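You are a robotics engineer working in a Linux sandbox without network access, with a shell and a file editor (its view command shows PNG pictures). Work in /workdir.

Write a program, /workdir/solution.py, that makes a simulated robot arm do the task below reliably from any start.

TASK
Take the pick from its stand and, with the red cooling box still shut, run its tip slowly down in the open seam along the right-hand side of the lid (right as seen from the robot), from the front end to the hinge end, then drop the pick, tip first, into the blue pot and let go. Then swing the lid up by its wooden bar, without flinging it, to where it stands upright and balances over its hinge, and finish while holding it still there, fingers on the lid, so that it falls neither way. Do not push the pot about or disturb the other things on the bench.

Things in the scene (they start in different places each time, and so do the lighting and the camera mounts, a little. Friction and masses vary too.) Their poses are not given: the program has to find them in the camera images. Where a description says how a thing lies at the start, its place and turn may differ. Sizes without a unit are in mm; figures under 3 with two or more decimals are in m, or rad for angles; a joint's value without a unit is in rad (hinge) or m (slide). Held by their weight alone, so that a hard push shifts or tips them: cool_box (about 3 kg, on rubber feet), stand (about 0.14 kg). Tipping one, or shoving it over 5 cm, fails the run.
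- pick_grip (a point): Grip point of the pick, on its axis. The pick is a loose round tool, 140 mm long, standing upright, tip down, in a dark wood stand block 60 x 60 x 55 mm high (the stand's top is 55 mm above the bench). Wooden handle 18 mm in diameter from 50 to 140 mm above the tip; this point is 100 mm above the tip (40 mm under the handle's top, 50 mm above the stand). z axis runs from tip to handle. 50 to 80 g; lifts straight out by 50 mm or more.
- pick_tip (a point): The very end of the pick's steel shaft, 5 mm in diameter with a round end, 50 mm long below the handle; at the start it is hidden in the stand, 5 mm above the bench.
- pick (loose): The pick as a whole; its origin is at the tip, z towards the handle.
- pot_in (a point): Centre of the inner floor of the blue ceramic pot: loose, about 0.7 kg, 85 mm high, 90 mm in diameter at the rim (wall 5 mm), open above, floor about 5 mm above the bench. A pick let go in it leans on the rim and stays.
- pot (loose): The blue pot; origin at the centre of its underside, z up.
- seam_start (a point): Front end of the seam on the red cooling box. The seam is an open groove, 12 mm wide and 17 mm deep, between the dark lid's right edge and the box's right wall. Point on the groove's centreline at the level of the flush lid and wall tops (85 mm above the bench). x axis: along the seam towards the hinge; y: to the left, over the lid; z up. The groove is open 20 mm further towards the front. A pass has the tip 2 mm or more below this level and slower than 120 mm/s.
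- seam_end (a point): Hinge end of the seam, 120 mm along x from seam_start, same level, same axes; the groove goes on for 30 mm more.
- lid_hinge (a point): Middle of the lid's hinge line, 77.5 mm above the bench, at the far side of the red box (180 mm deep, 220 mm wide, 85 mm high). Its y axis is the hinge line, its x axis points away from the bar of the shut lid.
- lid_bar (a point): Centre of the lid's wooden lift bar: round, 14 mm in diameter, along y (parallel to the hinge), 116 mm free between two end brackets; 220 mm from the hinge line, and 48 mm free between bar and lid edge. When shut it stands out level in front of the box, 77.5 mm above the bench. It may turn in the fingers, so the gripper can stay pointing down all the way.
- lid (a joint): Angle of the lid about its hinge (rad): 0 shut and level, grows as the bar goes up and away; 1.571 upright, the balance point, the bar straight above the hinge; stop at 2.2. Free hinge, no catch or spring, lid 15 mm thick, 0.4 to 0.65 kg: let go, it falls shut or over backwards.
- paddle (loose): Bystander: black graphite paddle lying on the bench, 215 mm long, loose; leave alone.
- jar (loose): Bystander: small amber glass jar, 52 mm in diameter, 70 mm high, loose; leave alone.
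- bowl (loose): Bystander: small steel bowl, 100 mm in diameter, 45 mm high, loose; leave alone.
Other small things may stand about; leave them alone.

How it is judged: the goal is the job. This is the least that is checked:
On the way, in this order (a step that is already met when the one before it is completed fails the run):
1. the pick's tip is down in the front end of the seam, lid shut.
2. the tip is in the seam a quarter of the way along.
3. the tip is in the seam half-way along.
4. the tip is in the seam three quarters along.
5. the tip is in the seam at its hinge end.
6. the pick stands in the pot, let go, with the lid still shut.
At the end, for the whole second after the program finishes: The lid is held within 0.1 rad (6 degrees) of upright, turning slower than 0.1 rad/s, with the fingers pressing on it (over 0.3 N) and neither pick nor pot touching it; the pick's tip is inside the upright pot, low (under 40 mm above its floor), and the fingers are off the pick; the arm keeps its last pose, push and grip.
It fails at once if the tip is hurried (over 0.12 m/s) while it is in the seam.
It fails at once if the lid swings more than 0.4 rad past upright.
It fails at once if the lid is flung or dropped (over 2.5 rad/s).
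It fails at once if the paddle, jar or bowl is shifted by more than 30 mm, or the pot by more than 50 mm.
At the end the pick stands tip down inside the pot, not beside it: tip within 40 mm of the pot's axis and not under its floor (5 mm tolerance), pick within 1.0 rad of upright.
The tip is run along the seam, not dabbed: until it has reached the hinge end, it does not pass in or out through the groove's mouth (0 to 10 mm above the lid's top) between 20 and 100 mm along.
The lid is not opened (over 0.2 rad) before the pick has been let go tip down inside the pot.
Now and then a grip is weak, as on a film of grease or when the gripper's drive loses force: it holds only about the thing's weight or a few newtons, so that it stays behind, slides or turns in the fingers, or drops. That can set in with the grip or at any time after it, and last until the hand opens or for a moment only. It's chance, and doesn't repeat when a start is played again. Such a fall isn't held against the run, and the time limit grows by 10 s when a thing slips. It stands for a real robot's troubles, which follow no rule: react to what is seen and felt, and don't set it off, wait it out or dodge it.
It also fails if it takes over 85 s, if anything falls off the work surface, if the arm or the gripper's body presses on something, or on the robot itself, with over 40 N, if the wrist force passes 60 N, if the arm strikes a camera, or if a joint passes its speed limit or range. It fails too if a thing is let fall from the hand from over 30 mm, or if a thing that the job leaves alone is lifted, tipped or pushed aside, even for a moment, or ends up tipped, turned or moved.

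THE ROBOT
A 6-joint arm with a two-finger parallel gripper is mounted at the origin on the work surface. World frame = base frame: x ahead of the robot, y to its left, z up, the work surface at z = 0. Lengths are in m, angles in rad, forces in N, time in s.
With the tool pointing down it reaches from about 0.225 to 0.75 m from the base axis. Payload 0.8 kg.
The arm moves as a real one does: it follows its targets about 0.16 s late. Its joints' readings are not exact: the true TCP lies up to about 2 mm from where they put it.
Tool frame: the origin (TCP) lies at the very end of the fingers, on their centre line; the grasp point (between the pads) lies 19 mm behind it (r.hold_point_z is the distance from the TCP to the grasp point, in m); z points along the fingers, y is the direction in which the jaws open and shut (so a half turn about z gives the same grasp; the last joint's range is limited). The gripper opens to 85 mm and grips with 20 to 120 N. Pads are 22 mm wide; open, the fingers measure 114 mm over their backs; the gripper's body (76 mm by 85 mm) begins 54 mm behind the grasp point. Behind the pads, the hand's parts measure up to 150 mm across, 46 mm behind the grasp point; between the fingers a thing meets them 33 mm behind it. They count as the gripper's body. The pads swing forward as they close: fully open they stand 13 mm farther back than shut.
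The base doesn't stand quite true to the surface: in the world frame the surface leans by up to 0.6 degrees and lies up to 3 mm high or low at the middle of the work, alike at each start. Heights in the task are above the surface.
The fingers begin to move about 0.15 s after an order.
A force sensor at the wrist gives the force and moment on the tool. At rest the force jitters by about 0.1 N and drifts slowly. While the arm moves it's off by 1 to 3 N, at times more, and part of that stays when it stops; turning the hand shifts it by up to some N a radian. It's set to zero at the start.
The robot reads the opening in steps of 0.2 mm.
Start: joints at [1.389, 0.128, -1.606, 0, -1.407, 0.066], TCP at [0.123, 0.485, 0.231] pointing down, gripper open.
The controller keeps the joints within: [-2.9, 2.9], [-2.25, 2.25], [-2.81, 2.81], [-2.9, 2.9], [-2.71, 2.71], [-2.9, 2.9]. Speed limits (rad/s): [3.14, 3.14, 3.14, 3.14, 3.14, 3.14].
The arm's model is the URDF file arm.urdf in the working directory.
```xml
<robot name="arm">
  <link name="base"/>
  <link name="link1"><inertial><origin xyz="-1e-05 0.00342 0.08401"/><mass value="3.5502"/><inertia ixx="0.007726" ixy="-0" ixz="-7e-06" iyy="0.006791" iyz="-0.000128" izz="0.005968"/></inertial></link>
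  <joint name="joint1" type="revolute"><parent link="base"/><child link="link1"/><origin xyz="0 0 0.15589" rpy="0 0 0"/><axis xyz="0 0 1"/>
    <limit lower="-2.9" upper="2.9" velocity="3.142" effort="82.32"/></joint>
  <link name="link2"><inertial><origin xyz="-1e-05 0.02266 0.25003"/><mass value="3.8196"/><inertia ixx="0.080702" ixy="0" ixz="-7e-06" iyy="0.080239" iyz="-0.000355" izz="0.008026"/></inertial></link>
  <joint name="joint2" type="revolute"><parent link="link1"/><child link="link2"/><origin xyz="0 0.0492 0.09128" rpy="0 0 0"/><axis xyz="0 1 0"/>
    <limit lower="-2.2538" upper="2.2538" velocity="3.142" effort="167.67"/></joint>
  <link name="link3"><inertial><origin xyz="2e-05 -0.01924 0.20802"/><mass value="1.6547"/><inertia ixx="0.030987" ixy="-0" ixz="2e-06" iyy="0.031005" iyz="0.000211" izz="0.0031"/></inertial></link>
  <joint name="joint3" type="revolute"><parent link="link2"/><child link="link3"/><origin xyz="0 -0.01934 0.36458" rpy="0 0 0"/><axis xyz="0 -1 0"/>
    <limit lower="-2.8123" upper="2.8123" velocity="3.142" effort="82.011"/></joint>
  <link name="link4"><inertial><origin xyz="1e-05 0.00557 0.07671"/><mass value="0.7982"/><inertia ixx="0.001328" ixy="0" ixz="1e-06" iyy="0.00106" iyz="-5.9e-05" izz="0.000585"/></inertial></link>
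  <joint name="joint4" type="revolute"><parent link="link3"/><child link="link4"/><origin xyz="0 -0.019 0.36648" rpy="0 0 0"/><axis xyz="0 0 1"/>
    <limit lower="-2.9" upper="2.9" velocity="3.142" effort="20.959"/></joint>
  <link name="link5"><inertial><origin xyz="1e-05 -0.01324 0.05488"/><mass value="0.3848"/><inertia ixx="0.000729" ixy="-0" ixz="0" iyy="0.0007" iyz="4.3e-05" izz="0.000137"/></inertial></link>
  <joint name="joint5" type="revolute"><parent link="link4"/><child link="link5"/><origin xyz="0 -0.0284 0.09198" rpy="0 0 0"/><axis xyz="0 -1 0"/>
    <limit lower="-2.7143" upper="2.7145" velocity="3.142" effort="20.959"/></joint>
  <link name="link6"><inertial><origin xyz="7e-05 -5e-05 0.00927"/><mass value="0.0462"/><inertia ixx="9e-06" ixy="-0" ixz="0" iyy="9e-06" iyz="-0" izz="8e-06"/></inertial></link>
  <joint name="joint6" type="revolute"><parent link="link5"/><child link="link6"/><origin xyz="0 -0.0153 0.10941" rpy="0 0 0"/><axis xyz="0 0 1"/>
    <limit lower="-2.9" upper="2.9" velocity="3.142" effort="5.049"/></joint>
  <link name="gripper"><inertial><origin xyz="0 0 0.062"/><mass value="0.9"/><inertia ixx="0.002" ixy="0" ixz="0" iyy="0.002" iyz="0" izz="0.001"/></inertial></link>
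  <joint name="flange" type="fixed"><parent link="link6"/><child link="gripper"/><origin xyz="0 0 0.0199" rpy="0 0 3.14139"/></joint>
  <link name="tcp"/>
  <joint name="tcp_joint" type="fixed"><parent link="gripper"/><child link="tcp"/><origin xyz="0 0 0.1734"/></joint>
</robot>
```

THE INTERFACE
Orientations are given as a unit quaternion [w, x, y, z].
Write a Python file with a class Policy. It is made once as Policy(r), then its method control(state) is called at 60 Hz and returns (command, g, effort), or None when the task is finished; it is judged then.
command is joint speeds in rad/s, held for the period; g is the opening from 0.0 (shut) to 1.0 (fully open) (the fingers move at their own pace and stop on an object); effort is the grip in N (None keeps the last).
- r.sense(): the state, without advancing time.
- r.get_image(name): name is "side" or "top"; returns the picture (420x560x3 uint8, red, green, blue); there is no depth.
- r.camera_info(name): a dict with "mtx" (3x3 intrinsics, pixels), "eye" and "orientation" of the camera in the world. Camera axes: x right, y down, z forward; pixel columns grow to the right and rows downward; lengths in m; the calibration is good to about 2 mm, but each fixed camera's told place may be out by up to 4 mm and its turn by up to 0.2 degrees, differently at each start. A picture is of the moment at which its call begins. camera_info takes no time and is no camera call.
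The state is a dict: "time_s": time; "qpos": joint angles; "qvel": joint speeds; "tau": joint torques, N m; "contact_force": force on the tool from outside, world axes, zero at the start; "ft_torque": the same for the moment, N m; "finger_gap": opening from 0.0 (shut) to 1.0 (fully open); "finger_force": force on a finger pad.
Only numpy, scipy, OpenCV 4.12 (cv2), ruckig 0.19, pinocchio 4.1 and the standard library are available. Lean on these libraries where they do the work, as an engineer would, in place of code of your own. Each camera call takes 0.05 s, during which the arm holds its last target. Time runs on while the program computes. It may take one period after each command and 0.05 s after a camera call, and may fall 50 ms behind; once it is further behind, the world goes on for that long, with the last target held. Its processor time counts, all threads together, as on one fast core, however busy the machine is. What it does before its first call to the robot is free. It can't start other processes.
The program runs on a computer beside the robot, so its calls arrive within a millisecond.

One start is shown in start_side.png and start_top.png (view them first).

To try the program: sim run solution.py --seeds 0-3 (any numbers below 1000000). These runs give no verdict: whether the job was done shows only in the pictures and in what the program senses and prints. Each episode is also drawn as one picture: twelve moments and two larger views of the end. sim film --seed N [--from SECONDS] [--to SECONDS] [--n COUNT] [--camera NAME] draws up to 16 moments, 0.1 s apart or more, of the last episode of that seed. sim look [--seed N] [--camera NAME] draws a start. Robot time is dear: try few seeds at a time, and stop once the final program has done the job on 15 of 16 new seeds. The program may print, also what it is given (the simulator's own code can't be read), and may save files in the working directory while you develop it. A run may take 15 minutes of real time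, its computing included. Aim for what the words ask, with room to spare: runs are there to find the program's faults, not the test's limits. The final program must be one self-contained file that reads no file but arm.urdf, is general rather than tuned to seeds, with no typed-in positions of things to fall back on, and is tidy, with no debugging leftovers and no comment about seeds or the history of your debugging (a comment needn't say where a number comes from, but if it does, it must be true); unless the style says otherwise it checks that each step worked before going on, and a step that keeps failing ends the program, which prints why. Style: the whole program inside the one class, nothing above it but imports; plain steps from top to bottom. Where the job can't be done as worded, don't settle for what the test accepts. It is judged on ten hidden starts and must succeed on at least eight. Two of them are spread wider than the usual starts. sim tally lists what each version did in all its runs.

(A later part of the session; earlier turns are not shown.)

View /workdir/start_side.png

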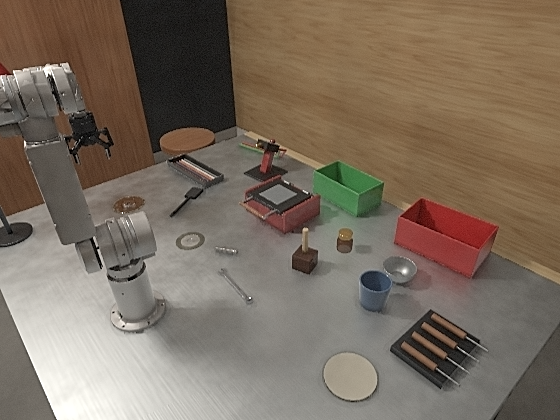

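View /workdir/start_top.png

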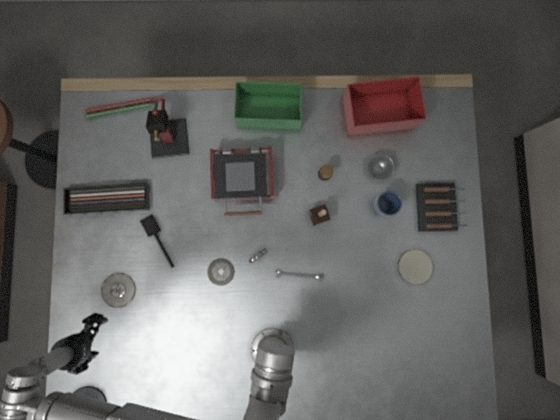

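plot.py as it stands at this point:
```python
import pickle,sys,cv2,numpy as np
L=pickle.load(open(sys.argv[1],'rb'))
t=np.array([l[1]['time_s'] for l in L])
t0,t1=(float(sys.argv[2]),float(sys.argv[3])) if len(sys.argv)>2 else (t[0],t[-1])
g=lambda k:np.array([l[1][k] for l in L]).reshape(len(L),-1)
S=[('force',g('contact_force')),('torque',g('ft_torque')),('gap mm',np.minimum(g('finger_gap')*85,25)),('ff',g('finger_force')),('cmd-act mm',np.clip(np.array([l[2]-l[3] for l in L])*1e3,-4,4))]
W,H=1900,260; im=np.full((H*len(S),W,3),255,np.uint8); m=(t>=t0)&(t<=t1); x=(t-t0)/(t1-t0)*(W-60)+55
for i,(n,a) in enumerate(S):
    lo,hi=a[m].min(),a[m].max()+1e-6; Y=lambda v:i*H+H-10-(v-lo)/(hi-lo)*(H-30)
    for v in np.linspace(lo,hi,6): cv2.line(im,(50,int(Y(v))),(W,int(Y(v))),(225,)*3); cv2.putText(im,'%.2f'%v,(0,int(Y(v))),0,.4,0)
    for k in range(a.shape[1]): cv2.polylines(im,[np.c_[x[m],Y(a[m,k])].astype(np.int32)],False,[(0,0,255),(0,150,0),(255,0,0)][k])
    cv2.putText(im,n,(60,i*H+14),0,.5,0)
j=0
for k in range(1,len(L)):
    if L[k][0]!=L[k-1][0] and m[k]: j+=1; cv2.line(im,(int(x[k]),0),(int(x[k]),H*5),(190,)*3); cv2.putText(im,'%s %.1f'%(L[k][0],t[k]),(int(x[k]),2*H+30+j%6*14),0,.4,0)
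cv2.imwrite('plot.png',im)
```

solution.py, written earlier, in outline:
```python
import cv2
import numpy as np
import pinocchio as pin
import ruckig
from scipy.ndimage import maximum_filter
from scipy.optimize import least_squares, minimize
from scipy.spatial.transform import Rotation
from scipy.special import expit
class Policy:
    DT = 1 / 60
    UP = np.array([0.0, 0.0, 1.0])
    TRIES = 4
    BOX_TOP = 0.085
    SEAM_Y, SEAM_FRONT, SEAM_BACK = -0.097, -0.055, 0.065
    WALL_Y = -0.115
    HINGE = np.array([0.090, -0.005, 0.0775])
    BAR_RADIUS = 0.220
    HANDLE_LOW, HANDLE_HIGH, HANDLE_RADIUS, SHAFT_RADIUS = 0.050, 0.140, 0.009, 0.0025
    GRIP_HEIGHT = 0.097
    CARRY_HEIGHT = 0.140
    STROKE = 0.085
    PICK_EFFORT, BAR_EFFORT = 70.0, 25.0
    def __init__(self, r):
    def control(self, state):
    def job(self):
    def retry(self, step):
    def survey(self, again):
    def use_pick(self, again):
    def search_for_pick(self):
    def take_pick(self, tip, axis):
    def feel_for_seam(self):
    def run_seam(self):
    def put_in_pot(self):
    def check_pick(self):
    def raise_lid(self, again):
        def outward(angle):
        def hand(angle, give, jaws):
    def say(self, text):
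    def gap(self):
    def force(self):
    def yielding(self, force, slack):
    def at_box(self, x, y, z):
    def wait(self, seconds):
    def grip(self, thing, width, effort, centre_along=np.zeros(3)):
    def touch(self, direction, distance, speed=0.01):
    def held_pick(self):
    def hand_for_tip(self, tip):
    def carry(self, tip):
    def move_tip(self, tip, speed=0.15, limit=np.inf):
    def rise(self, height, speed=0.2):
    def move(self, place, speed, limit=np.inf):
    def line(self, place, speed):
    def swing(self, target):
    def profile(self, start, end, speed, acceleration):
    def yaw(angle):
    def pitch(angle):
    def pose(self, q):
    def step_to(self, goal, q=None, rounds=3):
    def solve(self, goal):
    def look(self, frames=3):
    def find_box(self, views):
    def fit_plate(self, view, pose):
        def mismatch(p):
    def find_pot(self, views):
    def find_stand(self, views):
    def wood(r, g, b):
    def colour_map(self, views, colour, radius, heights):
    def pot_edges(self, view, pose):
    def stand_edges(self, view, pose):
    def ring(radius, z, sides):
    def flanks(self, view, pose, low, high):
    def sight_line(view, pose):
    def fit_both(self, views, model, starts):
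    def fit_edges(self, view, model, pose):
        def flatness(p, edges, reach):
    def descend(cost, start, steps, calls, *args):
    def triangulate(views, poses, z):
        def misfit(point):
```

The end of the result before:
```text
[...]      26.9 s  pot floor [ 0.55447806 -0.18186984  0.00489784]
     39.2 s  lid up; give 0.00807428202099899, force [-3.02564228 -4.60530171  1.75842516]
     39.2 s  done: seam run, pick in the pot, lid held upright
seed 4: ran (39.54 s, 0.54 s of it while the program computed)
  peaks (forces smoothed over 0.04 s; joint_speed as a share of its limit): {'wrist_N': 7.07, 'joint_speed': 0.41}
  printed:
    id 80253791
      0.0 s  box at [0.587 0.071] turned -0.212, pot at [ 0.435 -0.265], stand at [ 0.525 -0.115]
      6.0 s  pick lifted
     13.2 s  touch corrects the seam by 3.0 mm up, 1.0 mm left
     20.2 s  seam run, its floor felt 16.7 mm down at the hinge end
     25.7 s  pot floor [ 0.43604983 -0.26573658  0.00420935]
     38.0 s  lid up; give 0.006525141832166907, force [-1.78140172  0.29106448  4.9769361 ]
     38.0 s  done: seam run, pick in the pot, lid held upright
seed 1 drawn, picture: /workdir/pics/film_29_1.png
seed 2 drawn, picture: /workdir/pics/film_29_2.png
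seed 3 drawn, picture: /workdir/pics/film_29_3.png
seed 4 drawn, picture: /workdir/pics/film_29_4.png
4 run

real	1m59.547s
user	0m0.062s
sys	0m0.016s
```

```bash
cd /workdir; sed -i 's/s.id=str(time.time_ns())\[-12:-4\]/s.id=os.urandom(3).hex()/' wrap.txt; ls data | grep -v c_; python3 plot.py data/log_80248771.pkl
```

View /workdir/plot.png

View /workdir/pics/film_29_3.png

```text
log.pkl
log_80248739.pkl
log_80248771.pkl
log_80253791.pkl
shots_80248739.pkl
shots_80248771.pkl
shots_80253791.pkl
```

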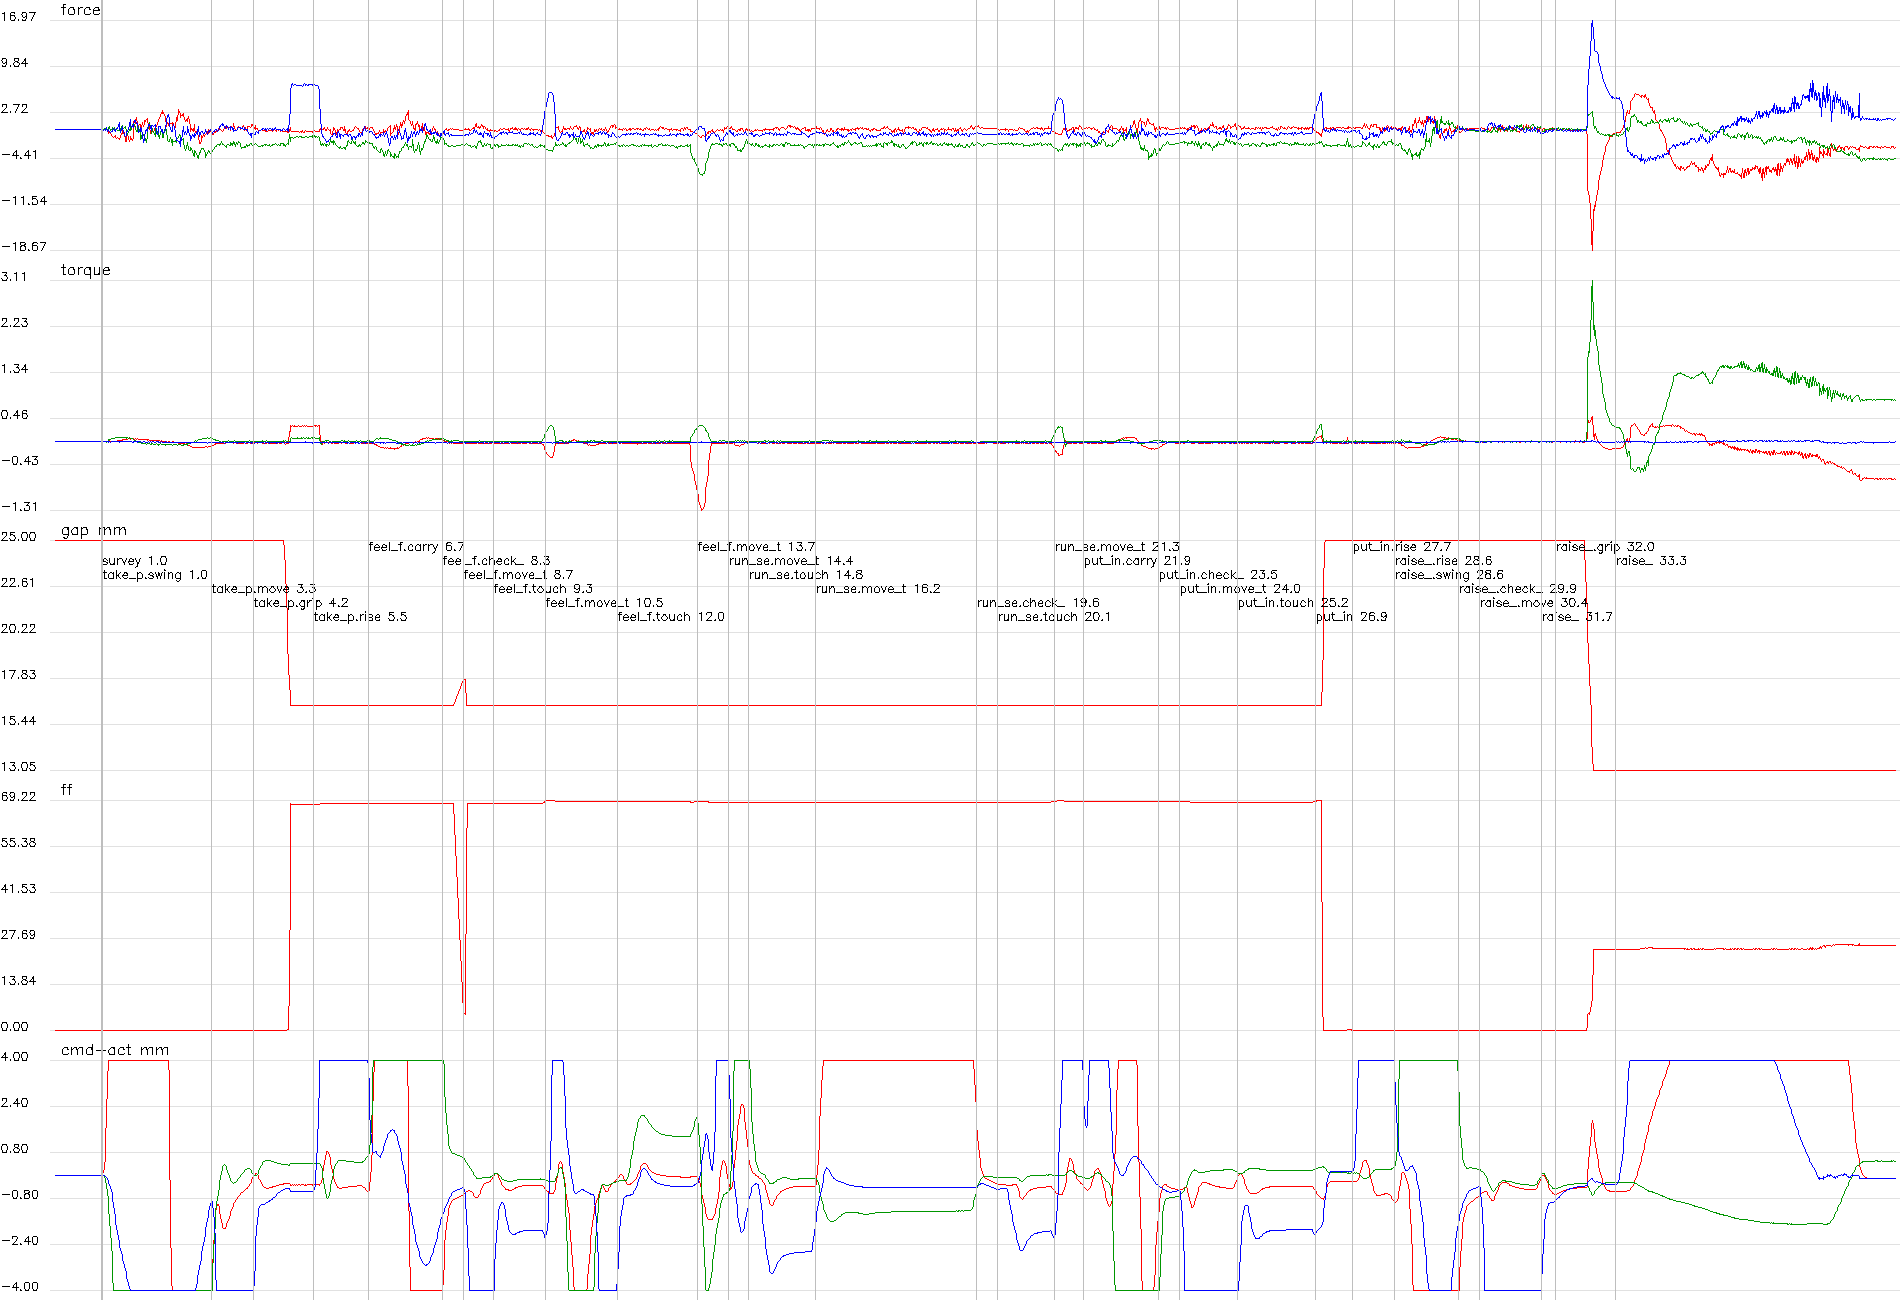

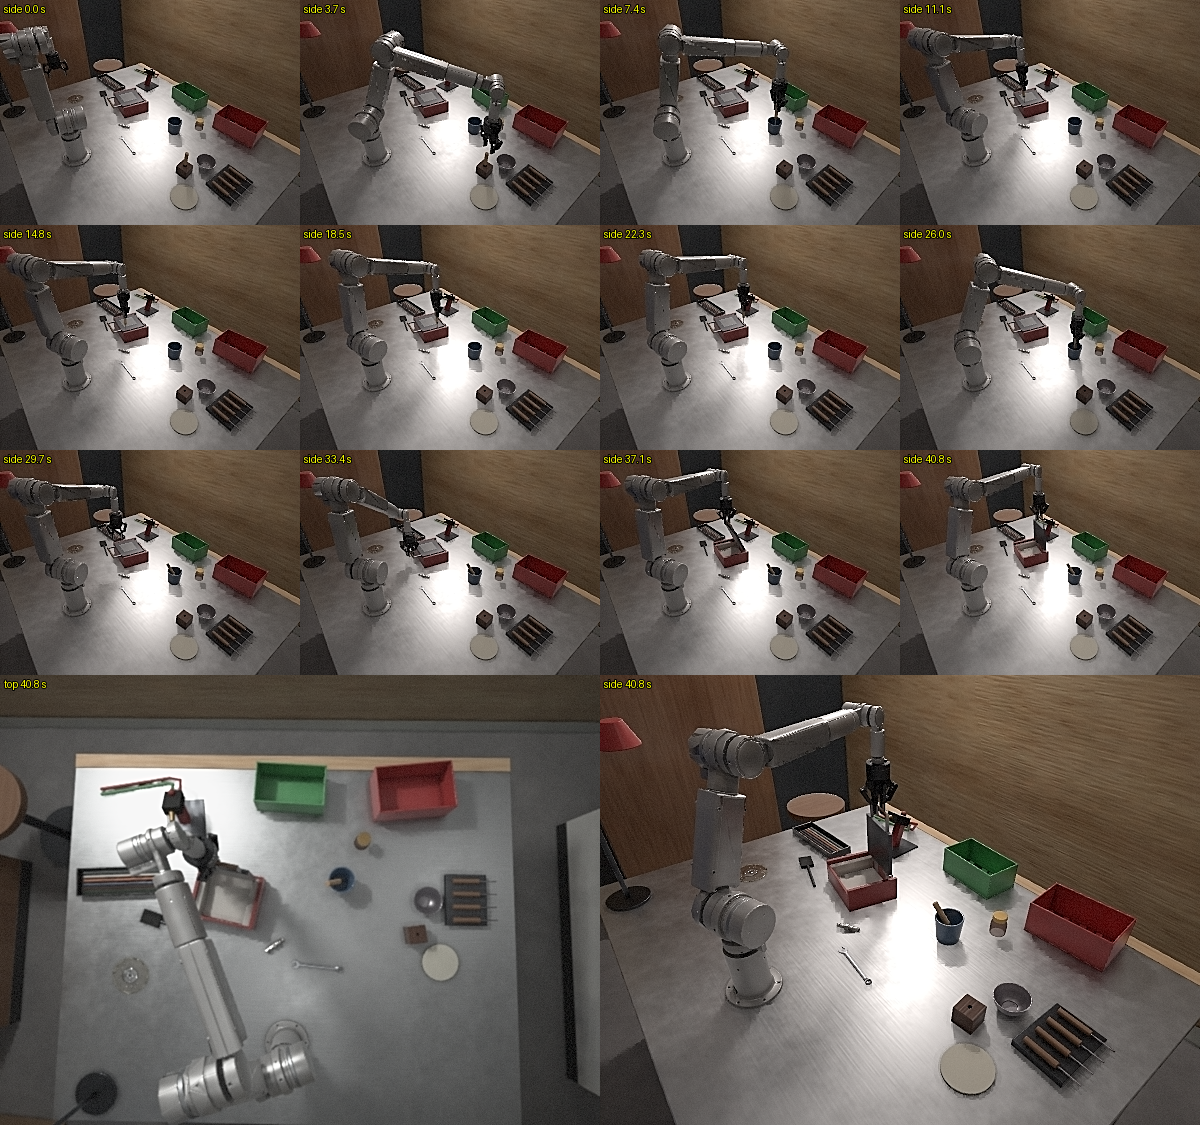

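```bash
cd /workdir; cat > t3.py <<'E'
import pickle,glob,numpy as np,cv2,pinocchio as pin
from solution import Policy
class R:
    def sense(s): return dict(qpos=np.zeros(6))
P=Policy(R()); rows=[]
for f in sorted(glob.glob('data/shots_*')):
    S=pickle.load(open(f,'rb')); row=[]
    for s in S[1:]:
        for v in (s['views'][1:] if s['holding']=='pick' else s['views'][s['holding']=='bar':]):
            c=P.pose(s['q']).translation-[0,0,.03] if s['holding'] else s['pot']+[0,0,.08]
            c=P.project(v,c).astype(int)-32
            im=((np.exp(v['log'])-10)*1.3).clip(0,255).astype(np.uint8)[c[1]:c[1]+64,c[0]:c[0]+64,::-1]
            im=cv2.resize(im,None,fx=5,fy=5,interpolation=cv2.INTER_CUBIC)
            if s['holding']=='pick':
                T=P.pose(s['q'])*pin.SE3(s['hold']).inverse()
                for z in(0,.05,.097):
                    e=(P.project(v,T.act(np.array([0,0,z])))-c+.5)*5; cv2.circle(im,tuple(e.astype(int)),2,(0,255,0),-1)
            row.append(im)
    rows.append(np.hstack(row))
cv2.imwrite('fit.png',np.vstack(rows))
E
python3 t3.py
```

View /workdir/fit.png

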